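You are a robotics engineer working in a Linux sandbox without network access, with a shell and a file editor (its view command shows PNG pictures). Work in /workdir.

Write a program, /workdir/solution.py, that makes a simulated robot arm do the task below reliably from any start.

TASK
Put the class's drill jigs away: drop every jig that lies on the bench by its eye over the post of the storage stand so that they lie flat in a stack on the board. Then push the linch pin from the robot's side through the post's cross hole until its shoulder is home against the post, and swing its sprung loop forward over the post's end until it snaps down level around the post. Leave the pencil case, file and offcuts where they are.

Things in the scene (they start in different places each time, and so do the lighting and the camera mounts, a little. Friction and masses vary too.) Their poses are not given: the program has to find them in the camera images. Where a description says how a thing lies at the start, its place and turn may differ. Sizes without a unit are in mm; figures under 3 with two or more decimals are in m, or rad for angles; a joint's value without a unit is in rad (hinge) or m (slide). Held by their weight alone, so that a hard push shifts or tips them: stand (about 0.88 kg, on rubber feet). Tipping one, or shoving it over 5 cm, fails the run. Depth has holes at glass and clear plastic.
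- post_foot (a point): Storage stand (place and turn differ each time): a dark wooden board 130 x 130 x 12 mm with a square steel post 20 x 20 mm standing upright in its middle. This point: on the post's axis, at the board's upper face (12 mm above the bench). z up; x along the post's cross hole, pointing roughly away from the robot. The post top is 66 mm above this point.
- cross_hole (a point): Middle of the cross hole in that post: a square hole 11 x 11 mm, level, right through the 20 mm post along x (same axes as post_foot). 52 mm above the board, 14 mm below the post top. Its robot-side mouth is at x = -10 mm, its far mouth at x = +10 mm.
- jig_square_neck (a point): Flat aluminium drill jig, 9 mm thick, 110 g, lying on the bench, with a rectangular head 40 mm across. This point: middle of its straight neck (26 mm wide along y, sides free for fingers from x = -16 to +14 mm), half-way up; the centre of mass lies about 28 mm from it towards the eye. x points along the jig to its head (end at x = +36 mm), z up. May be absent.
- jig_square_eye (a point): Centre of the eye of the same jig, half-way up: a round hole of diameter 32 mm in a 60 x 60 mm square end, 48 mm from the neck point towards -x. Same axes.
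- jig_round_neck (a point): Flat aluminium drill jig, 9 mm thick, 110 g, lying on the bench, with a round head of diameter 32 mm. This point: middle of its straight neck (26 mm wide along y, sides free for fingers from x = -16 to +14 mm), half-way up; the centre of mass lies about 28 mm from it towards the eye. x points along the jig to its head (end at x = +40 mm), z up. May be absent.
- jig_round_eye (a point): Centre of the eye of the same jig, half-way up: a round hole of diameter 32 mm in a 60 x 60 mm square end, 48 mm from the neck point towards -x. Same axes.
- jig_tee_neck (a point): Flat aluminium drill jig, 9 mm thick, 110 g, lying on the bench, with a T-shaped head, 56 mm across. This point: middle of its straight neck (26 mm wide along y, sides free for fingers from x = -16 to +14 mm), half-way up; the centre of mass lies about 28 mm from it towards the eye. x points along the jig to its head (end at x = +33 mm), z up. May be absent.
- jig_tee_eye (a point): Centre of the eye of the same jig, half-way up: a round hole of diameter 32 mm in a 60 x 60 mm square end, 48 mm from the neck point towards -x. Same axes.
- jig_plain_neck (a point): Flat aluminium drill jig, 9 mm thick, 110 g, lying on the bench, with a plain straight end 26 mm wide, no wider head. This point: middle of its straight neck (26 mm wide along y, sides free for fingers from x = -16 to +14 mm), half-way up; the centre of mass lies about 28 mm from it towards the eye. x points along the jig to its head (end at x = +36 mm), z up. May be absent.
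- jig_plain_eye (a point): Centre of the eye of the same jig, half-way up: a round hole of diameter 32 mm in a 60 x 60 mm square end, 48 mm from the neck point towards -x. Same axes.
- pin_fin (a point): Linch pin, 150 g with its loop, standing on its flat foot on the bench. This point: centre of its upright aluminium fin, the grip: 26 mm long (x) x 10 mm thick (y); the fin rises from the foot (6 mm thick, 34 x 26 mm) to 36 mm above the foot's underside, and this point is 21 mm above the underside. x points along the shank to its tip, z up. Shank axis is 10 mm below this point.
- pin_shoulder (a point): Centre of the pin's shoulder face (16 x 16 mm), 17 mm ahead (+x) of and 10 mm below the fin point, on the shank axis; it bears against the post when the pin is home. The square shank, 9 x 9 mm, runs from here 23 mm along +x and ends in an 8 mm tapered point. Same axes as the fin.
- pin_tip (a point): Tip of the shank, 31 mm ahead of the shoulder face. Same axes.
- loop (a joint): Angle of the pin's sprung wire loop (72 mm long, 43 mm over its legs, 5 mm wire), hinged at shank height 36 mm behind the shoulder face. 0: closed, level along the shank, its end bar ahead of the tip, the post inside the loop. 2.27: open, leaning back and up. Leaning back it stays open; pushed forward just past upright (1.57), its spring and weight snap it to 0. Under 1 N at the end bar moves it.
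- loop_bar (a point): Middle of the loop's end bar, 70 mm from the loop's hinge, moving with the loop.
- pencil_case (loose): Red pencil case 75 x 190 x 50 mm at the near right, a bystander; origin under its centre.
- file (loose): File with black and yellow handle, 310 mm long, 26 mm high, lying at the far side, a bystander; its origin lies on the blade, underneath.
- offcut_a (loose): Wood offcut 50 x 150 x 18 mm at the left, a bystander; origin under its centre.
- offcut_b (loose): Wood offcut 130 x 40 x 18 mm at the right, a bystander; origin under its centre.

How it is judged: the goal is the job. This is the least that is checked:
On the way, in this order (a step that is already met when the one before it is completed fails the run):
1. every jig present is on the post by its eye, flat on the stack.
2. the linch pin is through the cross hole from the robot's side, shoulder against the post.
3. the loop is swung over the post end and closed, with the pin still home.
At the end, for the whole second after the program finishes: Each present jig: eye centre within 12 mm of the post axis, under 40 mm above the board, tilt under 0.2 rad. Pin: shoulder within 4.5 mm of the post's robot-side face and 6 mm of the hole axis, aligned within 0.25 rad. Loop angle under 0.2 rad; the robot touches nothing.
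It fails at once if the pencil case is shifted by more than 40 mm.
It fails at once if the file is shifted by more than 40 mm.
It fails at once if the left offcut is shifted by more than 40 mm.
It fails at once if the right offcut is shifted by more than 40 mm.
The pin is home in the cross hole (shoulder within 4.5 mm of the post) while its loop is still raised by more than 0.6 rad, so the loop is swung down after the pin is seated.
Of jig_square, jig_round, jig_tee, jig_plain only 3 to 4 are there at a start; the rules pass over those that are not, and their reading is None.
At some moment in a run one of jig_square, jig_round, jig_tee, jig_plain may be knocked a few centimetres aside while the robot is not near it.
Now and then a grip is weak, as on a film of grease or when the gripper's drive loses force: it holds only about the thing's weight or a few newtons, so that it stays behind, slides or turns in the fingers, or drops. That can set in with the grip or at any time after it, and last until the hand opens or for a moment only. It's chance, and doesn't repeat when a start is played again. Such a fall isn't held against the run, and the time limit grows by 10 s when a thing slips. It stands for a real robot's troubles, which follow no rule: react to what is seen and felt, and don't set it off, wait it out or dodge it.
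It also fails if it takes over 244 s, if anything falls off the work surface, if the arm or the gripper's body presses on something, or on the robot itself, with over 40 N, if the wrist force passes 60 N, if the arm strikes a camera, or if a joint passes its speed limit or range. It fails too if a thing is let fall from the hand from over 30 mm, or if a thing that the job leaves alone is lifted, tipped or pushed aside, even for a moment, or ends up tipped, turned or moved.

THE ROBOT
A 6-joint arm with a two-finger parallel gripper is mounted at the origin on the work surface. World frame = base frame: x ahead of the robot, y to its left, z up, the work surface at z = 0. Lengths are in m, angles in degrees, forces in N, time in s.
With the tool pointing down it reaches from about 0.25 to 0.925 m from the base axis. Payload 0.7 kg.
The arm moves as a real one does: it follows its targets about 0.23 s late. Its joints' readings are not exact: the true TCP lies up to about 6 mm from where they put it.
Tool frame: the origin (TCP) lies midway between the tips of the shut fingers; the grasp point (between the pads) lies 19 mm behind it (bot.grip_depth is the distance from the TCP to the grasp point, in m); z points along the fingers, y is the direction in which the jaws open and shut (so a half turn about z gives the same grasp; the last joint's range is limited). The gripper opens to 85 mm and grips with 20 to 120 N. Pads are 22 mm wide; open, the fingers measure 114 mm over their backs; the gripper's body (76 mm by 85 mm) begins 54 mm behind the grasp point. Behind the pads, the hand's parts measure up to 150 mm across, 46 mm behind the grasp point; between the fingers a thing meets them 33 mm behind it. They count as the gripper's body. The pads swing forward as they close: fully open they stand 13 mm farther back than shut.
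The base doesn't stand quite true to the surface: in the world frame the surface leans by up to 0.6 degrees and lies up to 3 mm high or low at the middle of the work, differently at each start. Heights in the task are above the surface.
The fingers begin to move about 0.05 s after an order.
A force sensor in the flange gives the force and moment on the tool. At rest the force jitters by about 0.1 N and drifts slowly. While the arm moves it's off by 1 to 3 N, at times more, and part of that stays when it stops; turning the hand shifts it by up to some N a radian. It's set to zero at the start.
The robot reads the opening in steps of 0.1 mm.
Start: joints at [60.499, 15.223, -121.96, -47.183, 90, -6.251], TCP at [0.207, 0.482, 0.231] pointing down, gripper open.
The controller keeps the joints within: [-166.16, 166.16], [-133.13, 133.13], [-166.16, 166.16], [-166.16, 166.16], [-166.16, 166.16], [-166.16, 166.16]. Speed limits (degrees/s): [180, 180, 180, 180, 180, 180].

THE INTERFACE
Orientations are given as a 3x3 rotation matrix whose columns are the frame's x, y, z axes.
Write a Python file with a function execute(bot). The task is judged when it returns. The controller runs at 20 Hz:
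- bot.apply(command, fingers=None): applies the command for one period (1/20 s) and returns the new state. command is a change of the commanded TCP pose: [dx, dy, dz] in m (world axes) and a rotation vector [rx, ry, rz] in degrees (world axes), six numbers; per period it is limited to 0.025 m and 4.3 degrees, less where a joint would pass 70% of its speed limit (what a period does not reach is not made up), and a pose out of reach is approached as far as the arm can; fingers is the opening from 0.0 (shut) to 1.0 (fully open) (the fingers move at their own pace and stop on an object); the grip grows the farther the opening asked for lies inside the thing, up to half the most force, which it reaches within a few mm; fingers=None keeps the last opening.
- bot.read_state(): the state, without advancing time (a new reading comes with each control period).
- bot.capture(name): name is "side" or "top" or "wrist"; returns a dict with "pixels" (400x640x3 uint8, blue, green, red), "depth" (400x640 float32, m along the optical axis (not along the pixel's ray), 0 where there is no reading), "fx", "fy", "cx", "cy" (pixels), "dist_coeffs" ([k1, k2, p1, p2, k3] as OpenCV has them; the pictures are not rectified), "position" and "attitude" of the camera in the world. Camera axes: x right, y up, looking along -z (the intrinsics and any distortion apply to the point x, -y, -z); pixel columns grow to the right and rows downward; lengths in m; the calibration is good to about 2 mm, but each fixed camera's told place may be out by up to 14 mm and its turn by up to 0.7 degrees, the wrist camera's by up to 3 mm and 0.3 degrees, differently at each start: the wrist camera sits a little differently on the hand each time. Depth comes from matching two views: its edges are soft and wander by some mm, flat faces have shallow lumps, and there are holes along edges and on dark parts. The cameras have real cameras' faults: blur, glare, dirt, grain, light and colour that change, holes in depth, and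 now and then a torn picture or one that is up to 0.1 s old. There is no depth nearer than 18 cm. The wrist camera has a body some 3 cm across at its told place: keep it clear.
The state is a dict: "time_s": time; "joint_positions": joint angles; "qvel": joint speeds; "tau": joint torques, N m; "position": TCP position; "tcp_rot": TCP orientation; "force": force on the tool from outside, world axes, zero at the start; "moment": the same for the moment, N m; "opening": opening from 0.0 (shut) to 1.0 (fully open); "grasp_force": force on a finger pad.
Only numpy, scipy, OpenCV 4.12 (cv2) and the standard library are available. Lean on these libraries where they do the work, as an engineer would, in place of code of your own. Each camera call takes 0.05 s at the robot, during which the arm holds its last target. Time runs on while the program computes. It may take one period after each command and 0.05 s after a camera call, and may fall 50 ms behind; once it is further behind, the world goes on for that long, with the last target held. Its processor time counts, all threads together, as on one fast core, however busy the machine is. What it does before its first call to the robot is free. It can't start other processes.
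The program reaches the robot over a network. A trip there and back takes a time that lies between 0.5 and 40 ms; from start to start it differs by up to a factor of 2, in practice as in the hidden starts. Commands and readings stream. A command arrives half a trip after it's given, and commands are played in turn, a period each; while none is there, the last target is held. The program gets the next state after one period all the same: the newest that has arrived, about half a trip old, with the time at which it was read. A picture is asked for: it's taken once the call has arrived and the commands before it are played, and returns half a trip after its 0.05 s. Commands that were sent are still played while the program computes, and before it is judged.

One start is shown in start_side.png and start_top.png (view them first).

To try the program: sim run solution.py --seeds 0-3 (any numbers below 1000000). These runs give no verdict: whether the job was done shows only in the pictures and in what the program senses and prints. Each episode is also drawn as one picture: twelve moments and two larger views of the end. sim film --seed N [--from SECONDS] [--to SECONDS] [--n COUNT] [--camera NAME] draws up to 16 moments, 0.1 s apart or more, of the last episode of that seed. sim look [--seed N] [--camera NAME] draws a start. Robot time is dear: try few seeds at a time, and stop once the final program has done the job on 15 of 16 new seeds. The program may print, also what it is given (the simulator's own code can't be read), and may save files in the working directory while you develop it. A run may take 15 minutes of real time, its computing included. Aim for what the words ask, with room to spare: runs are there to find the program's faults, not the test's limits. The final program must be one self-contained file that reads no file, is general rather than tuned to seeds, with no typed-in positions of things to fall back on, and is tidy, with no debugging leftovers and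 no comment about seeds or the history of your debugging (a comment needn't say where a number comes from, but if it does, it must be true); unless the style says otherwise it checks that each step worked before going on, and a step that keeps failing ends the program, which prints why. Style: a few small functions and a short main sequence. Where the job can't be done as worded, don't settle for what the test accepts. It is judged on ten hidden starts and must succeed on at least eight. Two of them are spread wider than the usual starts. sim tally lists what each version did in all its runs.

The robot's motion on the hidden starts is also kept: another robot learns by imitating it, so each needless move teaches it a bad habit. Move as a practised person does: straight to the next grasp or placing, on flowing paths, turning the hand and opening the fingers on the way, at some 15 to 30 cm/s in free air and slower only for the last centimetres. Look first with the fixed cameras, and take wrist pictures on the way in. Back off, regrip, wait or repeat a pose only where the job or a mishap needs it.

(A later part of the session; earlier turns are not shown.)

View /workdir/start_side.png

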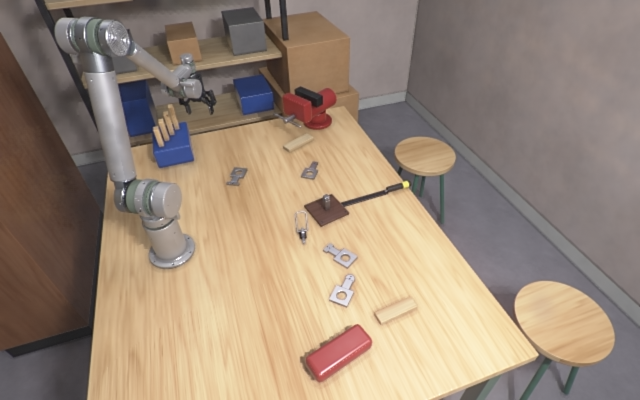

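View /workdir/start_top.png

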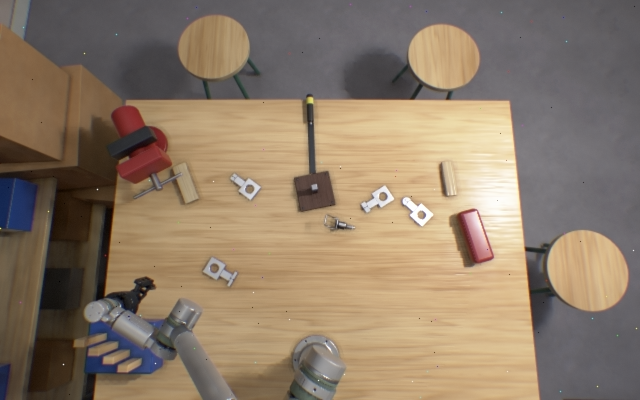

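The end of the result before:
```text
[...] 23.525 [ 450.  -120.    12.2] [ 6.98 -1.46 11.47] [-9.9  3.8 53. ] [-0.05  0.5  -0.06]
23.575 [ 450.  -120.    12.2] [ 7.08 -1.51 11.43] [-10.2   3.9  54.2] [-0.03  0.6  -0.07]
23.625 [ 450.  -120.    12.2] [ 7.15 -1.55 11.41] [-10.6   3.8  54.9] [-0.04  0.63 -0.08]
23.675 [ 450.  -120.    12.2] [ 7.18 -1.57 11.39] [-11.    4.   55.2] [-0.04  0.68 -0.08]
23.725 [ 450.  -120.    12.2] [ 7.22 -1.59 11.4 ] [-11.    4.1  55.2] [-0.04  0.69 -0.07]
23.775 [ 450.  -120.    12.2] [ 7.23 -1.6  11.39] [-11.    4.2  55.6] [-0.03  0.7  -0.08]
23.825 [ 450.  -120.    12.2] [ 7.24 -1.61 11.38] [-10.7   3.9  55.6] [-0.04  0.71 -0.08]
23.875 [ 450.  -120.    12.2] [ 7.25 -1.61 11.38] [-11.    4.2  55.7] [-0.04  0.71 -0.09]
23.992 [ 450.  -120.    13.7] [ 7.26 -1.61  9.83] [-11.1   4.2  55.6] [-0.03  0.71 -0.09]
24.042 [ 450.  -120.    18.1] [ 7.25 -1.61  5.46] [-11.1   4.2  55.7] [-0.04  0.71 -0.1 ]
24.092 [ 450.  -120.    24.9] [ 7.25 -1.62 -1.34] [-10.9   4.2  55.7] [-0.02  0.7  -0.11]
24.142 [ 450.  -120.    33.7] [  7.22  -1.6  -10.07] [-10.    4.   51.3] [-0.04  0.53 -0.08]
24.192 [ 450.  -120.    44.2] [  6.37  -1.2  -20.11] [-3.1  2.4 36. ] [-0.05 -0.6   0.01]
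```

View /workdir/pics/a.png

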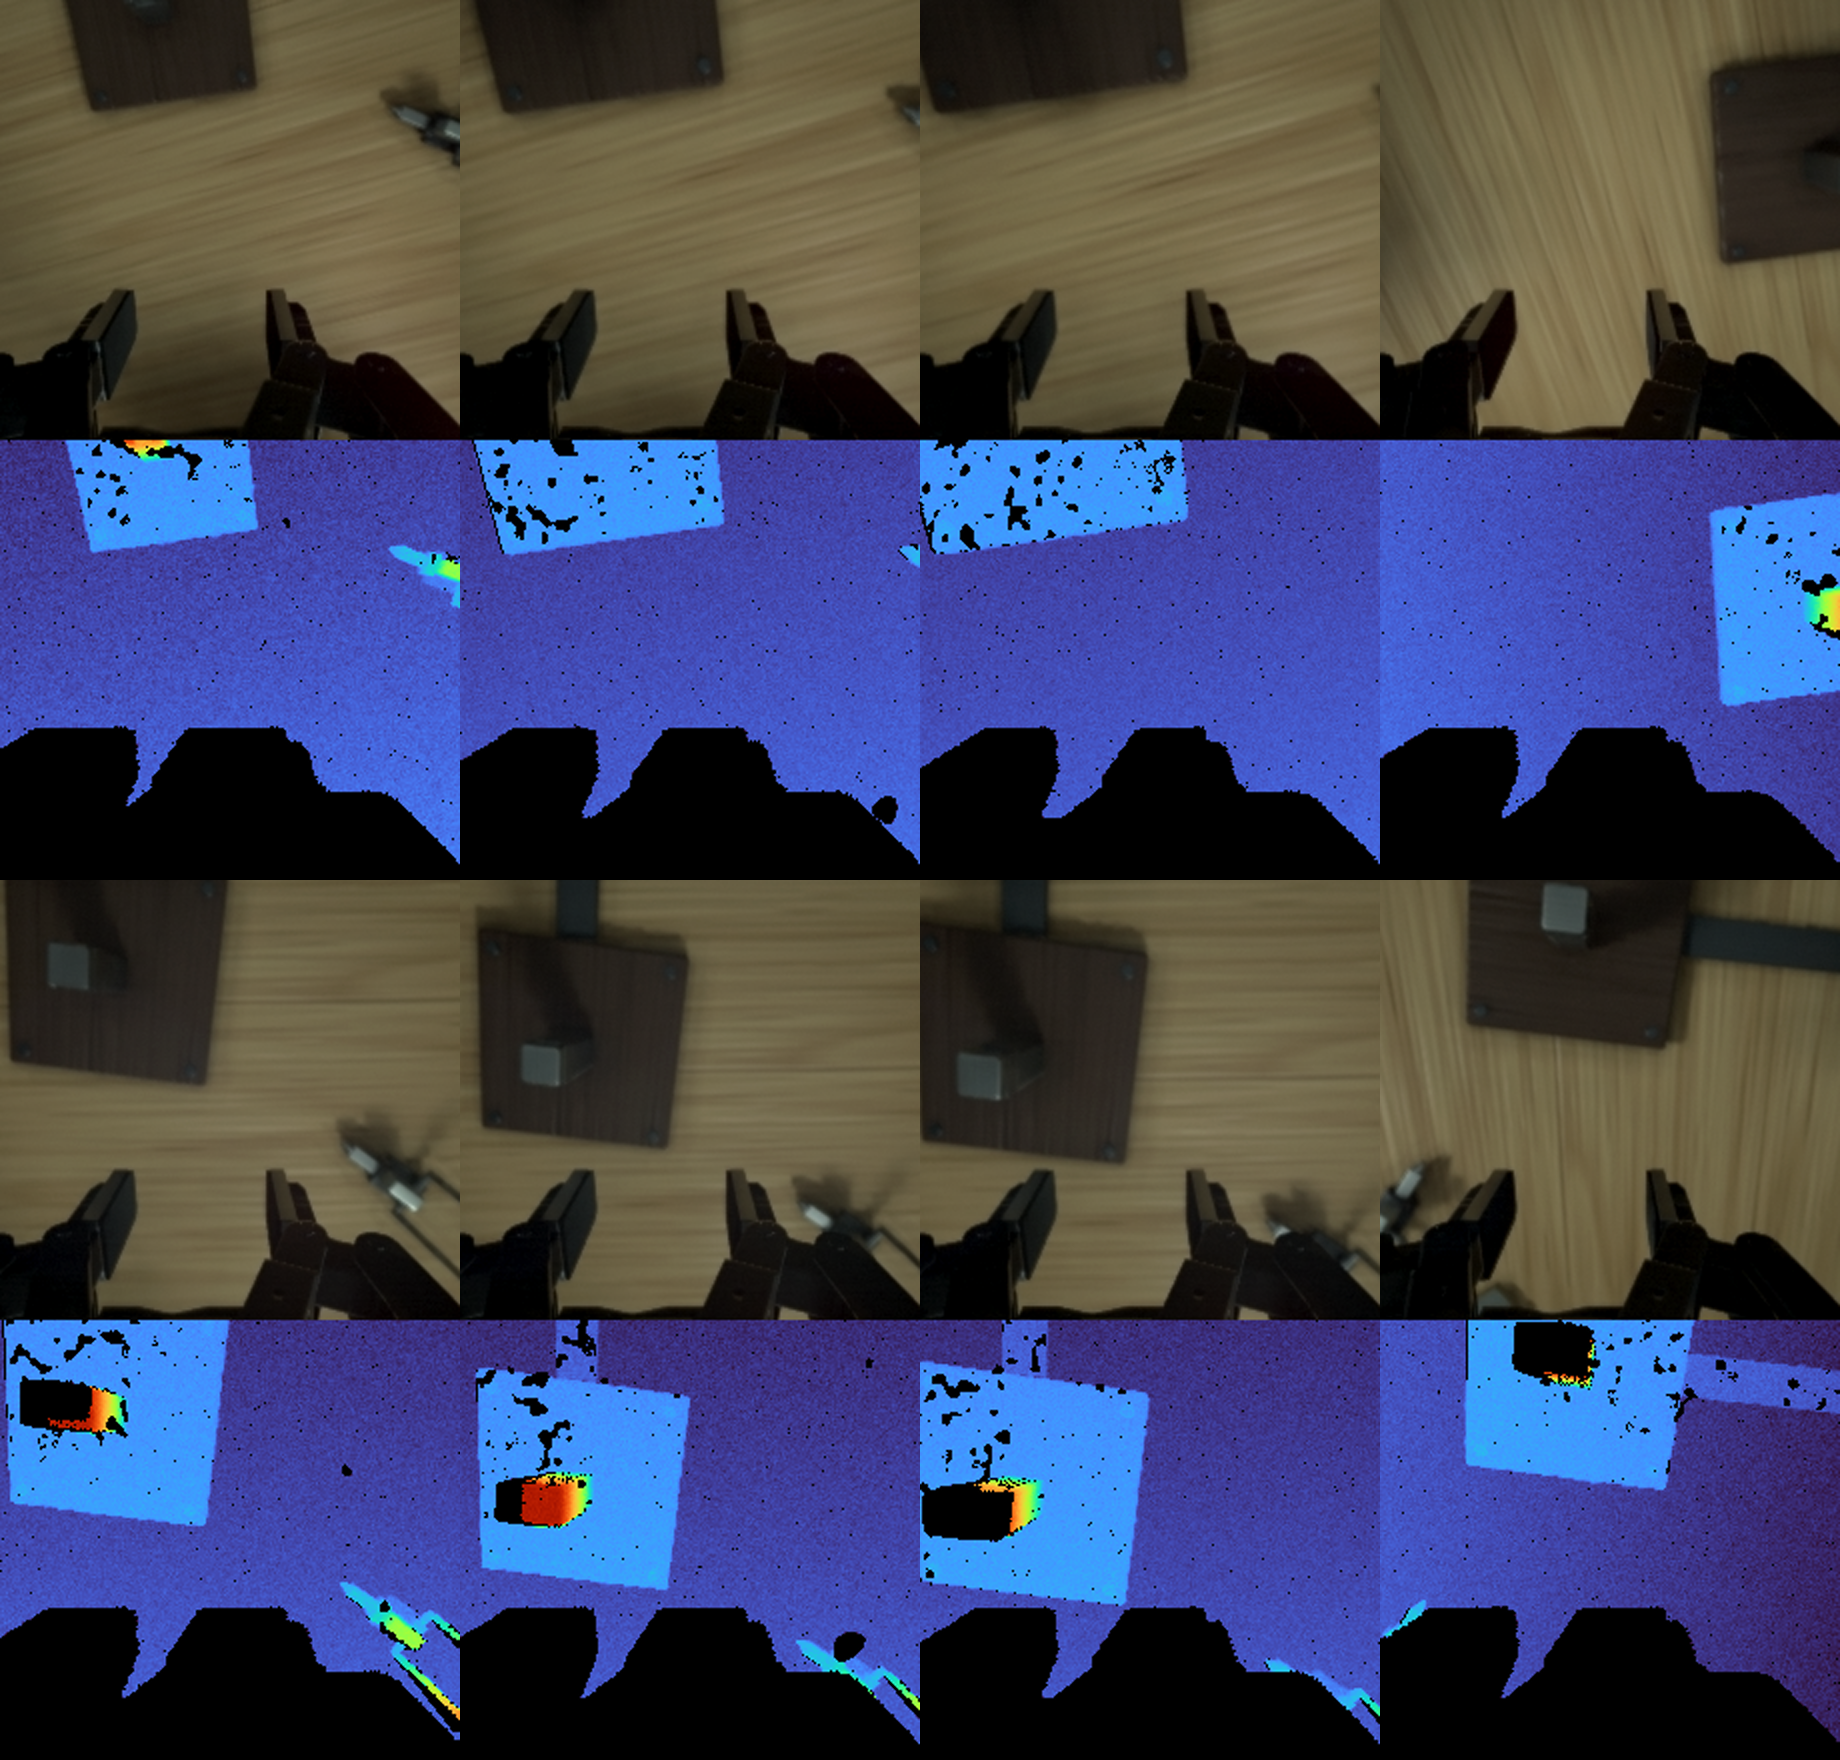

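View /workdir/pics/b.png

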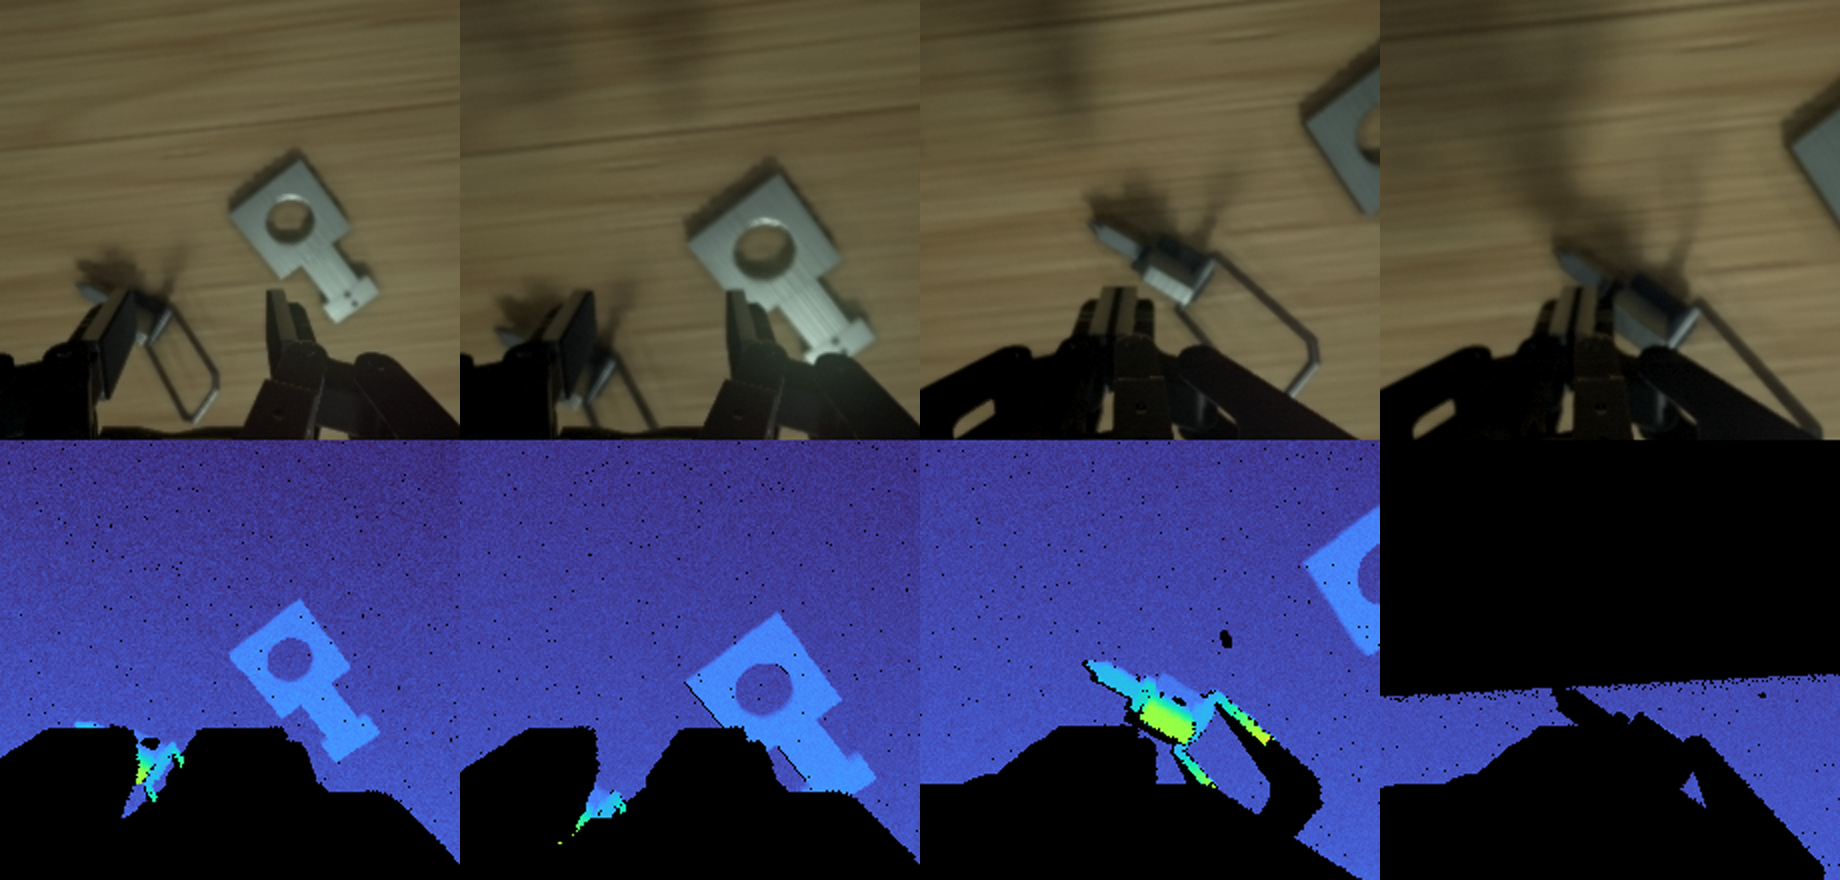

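```bash
cd /workdir; cat > v4.py <<'E'
import pickle,cv2,numpy as np
caps,log=pickle.load(open('d/p2.pkl','rb'))
def cloud(c):
    h,w=c['depth'].shape
    u,v=np.meshgrid(np.arange(w),np.arange(h))
    r=np.stack([(u-c['cx'])/c['fx'],-(v-c['cy'])/c['fy'],-np.ones((h,w))],-1)@c['attitude'].T
    return c['position']+r*c['depth'][...,None]
C={c['tag']:c for c in caps}
def crop(c,r0,c0,n=130,k=6): return cv2.resize((255*(c['pixels'][r0:r0+n,c0:c0+n]/255)**.6).astype('u1'),None,fx=k,fy=k,interpolation=cv2.INTER_CUBIC)
top=np.hstack([crop(C['shut'],170,290),crop(C['jig06'],160,310)])
# pin cloud in pin frame
im=np.full((780,1560,3),255,'u1')
Q=[]
for t in('shut','stand back'):
    c=C[t];P=cloud(c)[c['depth']>0];P[:,2]-=-.00245-.0212*(P[:,0]-.45)+.0033*(P[:,1]+.12)
    P=P[(P[:,2]>.003)&(np.linalg.norm(P[:,:2]-[.44,-.17],axis=1)<.08)]
    f=P[(abs(P[:,2]-.036)<.002)]; 
    if not Q:
        m=np.median(f,0); f=f[np.linalg.norm(f-m,axis=1)<.017]; m=f.mean(0); m[2]=0; a=np.linalg.svd(f[:,:2]-m[:2])[2][0]; a*=np.sign(a[0]); print(m,a)
    P=P-m;P=np.c_[P[:,:2]@a,P[:,:2]@[-a[1],a[0]],P[:,2]];Q.append(P)
for j,P in enumerate(Q):
  for p in P*1000:
    col=cv2.applyColorMap(np.uint8([[min(p[2]*3.6,255)]]),cv2.COLORMAP_TURBO)[0,0].tolist()
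    cv2.circle(im,(int(420+780*j+p[0]*5),int(200-p[1]*5)),2,col,-1);cv2.circle(im,(int(420+780*j+p[0]*5),int(770-p[2]*5)),2,col,-1)
  for x in range(-80,70,10): cv2.line(im,(420+780*j+x*5,0),(420+780*j+x*5,780),(200,200,200) if x else (0,0,0))
for y in range(20,780,50): cv2.line(im,(0,y),(1560,y),(200,200,200)) if y>400 else cv2.line(im,(0,y-20),(1560,y-20),(200,200,200))
cv2.imwrite('pics/a.png',np.vstack([top,im]))
prev=None
for i,(p,R,s) in enumerate(log[56:130]): print(round(s['time_s'],3),(p*1000).round(1),((s['position']-p)*1000).round(2),s['force'].round(1))
E
python3 v4.py
```

View /workdir/pics/a.png

```text
[ 0.44527217 -0.13535148  0.        ] [0.5904603  0.80706669]
2.908 [433.2  47.5 180.2] [-9.65 15.39  3.19] [-6.5  0.3 -0.1]
2.958 [433.8  46.4 180. ] [-7.67 12.5   2.64] [-7.   0.3  0.2]
3.008 [434.  46. 180.] [-5.75  9.48  2.05] [-6.8  0.8  0.1]
3.058 [434.  46. 180.] [-4.07  6.72  1.52] [-6.3  0.4 -0. ]
3.108 [434.  46. 180.] [-2.78  4.61  1.12] [-6.3  0.5 -0.4]
3.158 [434.  46. 180.] [-1.86  3.14  0.85] [-6.   0.6 -0.2]
3.208 [434.  46. 180.] [-1.23  2.13  0.69] [-5.9  0.6 -0.5]
3.258 [434.  46. 180.] [-0.82  1.5   0.6 ] [-6.1  0.9 -0.1]
3.308 [434.  46. 180.] [-0.53  1.12  0.55] [-6.6  1.1 -0.2]
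3.358 [434.  46. 180.] [-0.33  0.89  0.55] [-6.9  1.1 -0.1]
3.408 [434.  46. 180.] [-0.2   0.74  0.54] [-6.6  0.9  0.2]
3.458 [434.  46. 180.] [-0.1   0.64  0.54] [-6.7  0.8  0.3]
3.508 [434.  46. 180.] [-0.04  0.57  0.54] [-6.8  1.2 -0. ]
3.558 [434.  46. 180.] [0.   0.51 0.53] [-6.5  1.  -0. ]
3.608 [434.  46. 180.] [0.05 0.46 0.53] [-6.6  1.3 -0. ]
3.658 [434.  46. 180.] [0.07 0.42 0.52] [-6.6  1.  -0.2]
3.708 [434.  46. 180.] [0.1  0.39 0.52] [-6.4  1.3 -0.3]
3.817 [434.   46.  177.3] [0.12 0.33 3.26] [-6.2  1.2 -0.3]
3.867 [434.   46.  169.9] [ 0.15  0.32 10.6 ] [-6.8  1.4 -0.4]
3.917 [434.   46.  159.3] [ 0.64  0.3  21.18] [-7.1  1.4  0. ]
3.967 [434.   46.  146.6] [ 2.2   0.26 33.21] [-7.2  1.  -0.1]
4.017 [434.   46.  133.4] [ 4.32  0.22 44.17] [-6.6  0.9  1.2]
4.067 [434.   46.  120.7] [ 5.27  0.19 51.22] [-6.   1.5  1.3]
4.117 [434.   46.  110.1] [ 5.58  0.18 53.52] [-6.   0.3  1.5]
4.167 [434.   46.  102.7] [ 5.7   0.17 50.66] [-6.7  0.8  0.6]
4.217 [434.  46. 100.] [ 5.63  0.18 42.25] [-6.5  0.2  0.1]
4.267 [434.  46. 100.] [ 5.3   0.18 31.24] [-5.9  0.5 -0.1]
4.317 [434.  46. 100.] [ 4.68  0.19 21.5 ] [-5.9  0.4 -0.7]
4.367 [434.  46. 100.] [ 4.    0.21 13.99] [-6.1  0.4  0.1]
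4.417 [434.  46. 100.] [3.59 0.22 8.96] [-6.3  0.2 -0.3]
4.467 [434.  46. 100.] [3.42 0.23 5.89] [-6.3  0.6 -0.4]
4.517 [434.  46. 100.] [3.08 0.24 4.09] [-6.   0.5 -0. ]
4.567 [434.  46. 100.] [2.6  0.25 3.05] [-6.1  0.8 -0.1]
4.617 [434.  46. 100.] [2.18 0.26 2.47] [-6.4  0.6  0.2]
4.667 [434.  46. 100.] [1.82 0.28 2.12] [-6.4  0.5  0.2]
4.717 [434.  46. 100.] [1.54 0.27 1.86] [-6.4  0.8  0.2]
4.767 [434.  46. 100.] [1.29 0.28 1.65] [-6.3  1.1  0.3]
4.817 [434.  46. 100.] [1.08 0.28 1.46] [-6.2  1.   0.3]
4.867 [434.  46. 100.] [0.9  0.29 1.28] [-6.   0.6  0.4]
4.917 [434.  46. 100.] [0.74 0.29 1.13] [-6.1  0.7  0.3]
5.025 [434.   46.   97.8] [0.49 0.3  3.09] [-6.2  0.5  0.4]
5.075 [434.   46.   92.2] [0.45 0.3  8.56] [-6.3  0.6  0.5]
5.125 [434.  46.  85.] [ 0.52  0.3  15.51] [-6.1  0.6  1. ]
5.175 [434.   46.   77.8] [ 0.79  0.3  21.71] [-6.4  0.6  1.2]
5.225 [434.   46.   72.2] [ 1.06  0.29 24.76] [-6.2  1.2  1.1]
5.275 [434.  46.  70.] [ 1.13  0.29 22.84] [-5.9  0.5  0.6]
5.325 [434.  46.  70.] [ 0.99  0.29 17.66] [-6.9  0.6  0.7]
5.375 [434.  46.  70.] [ 0.6   0.3  12.34] [-6.6  0.5 -0.6]
5.425 [434.  46.  70.] [0.15 0.31 7.89] [-6.5  0.4 -0.7]
5.475 [434.  46.  70.] [-0.15  0.31  4.77] [-6.6  0.6 -0.4]
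5.525 [434.  46.  70.] [-0.2   0.32  2.92] [-6.1  0.6  0.2]
5.575 [434.  46.  70.] [-0.09  0.31  1.94] [-6.3  0.6  0.1]
5.625 [434.  46.  70.] [0.04 0.31 1.47] [-6.7  0.8  0.2]
5.675 [434.  46.  70.] [0.17 0.31 1.25] [-6.6  0.9  0.3]
5.725 [434.  46.  70.] [0.24 0.31 1.14] [-6.8  0.7  0.4]
5.775 [434.  46.  70.] [0.29 0.31 1.06] [-6.9  0.8  0.5]
5.825 [434.  46.  70.] [0.31 0.3  1.  ] [-6.6  0.3  0.5]
5.875 [434.  46.  70.] [0.3  0.31 0.93] [-6.8  0.4  0.3]
5.925 [434.  46.  70.] [0.3  0.31 0.87] [-6.8  0.7  0.2]
5.975 [434.  46.  70.] [0.27 0.31 0.79] [-7.   0.7  0.4]
6.092 [434.   46.   73.7] [ 0.22  0.31 -3.04] [-6.7  0.7  0.3]
6.142 [434.  46.  83.] [  0.22   0.31 -12.31] [-6.9  0.6  0.5]
6.192 [434.  46.  95.] [  0.2    0.3  -24.34] [-6.4  0.7  0.2]
6.242 [434.  46. 107.] [ -1.06   0.23 -35.99] [-6.4  0.9 -0.5]
6.292 [434.   46.  116.3] [ -3.02   0.15 -42.41] [-6.1  0.8 -1.4]
6.342 [434.  46. 120.] [ -4.58   0.12 -40.32] [-7.4  0.5 -1.8]
6.392 [434.  46. 120.] [ -4.62   0.12 -32.21] [-7.   1.2 -0.3]
6.442 [434.  46. 120.] [ -3.84   0.1  -23.53] [-5.8  1.   0.3]
6.492 [434.  46. 120.] [ -3.08   0.08 -16.13] [-5.9  0.2  0.2]
6.542 [434.  46. 120.] [ -2.76   0.07 -10.9 ] [-6.3  1.2  0.3]
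6.592 [434.  46. 120.] [-2.77  0.07 -7.63] [-6.4  0.6 -0. ]
6.642 [434.  46. 120.] [-2.6   0.07 -5.52] [-6.4  0.7  0.1]
6.692 [434.  46. 120.] [-2.19  0.05 -4.03] [-6.7  0.6  0.4]
6.742 [434.  46. 120.] [-1.77  0.04 -2.97] [-6.5  0.4  0. ]
```

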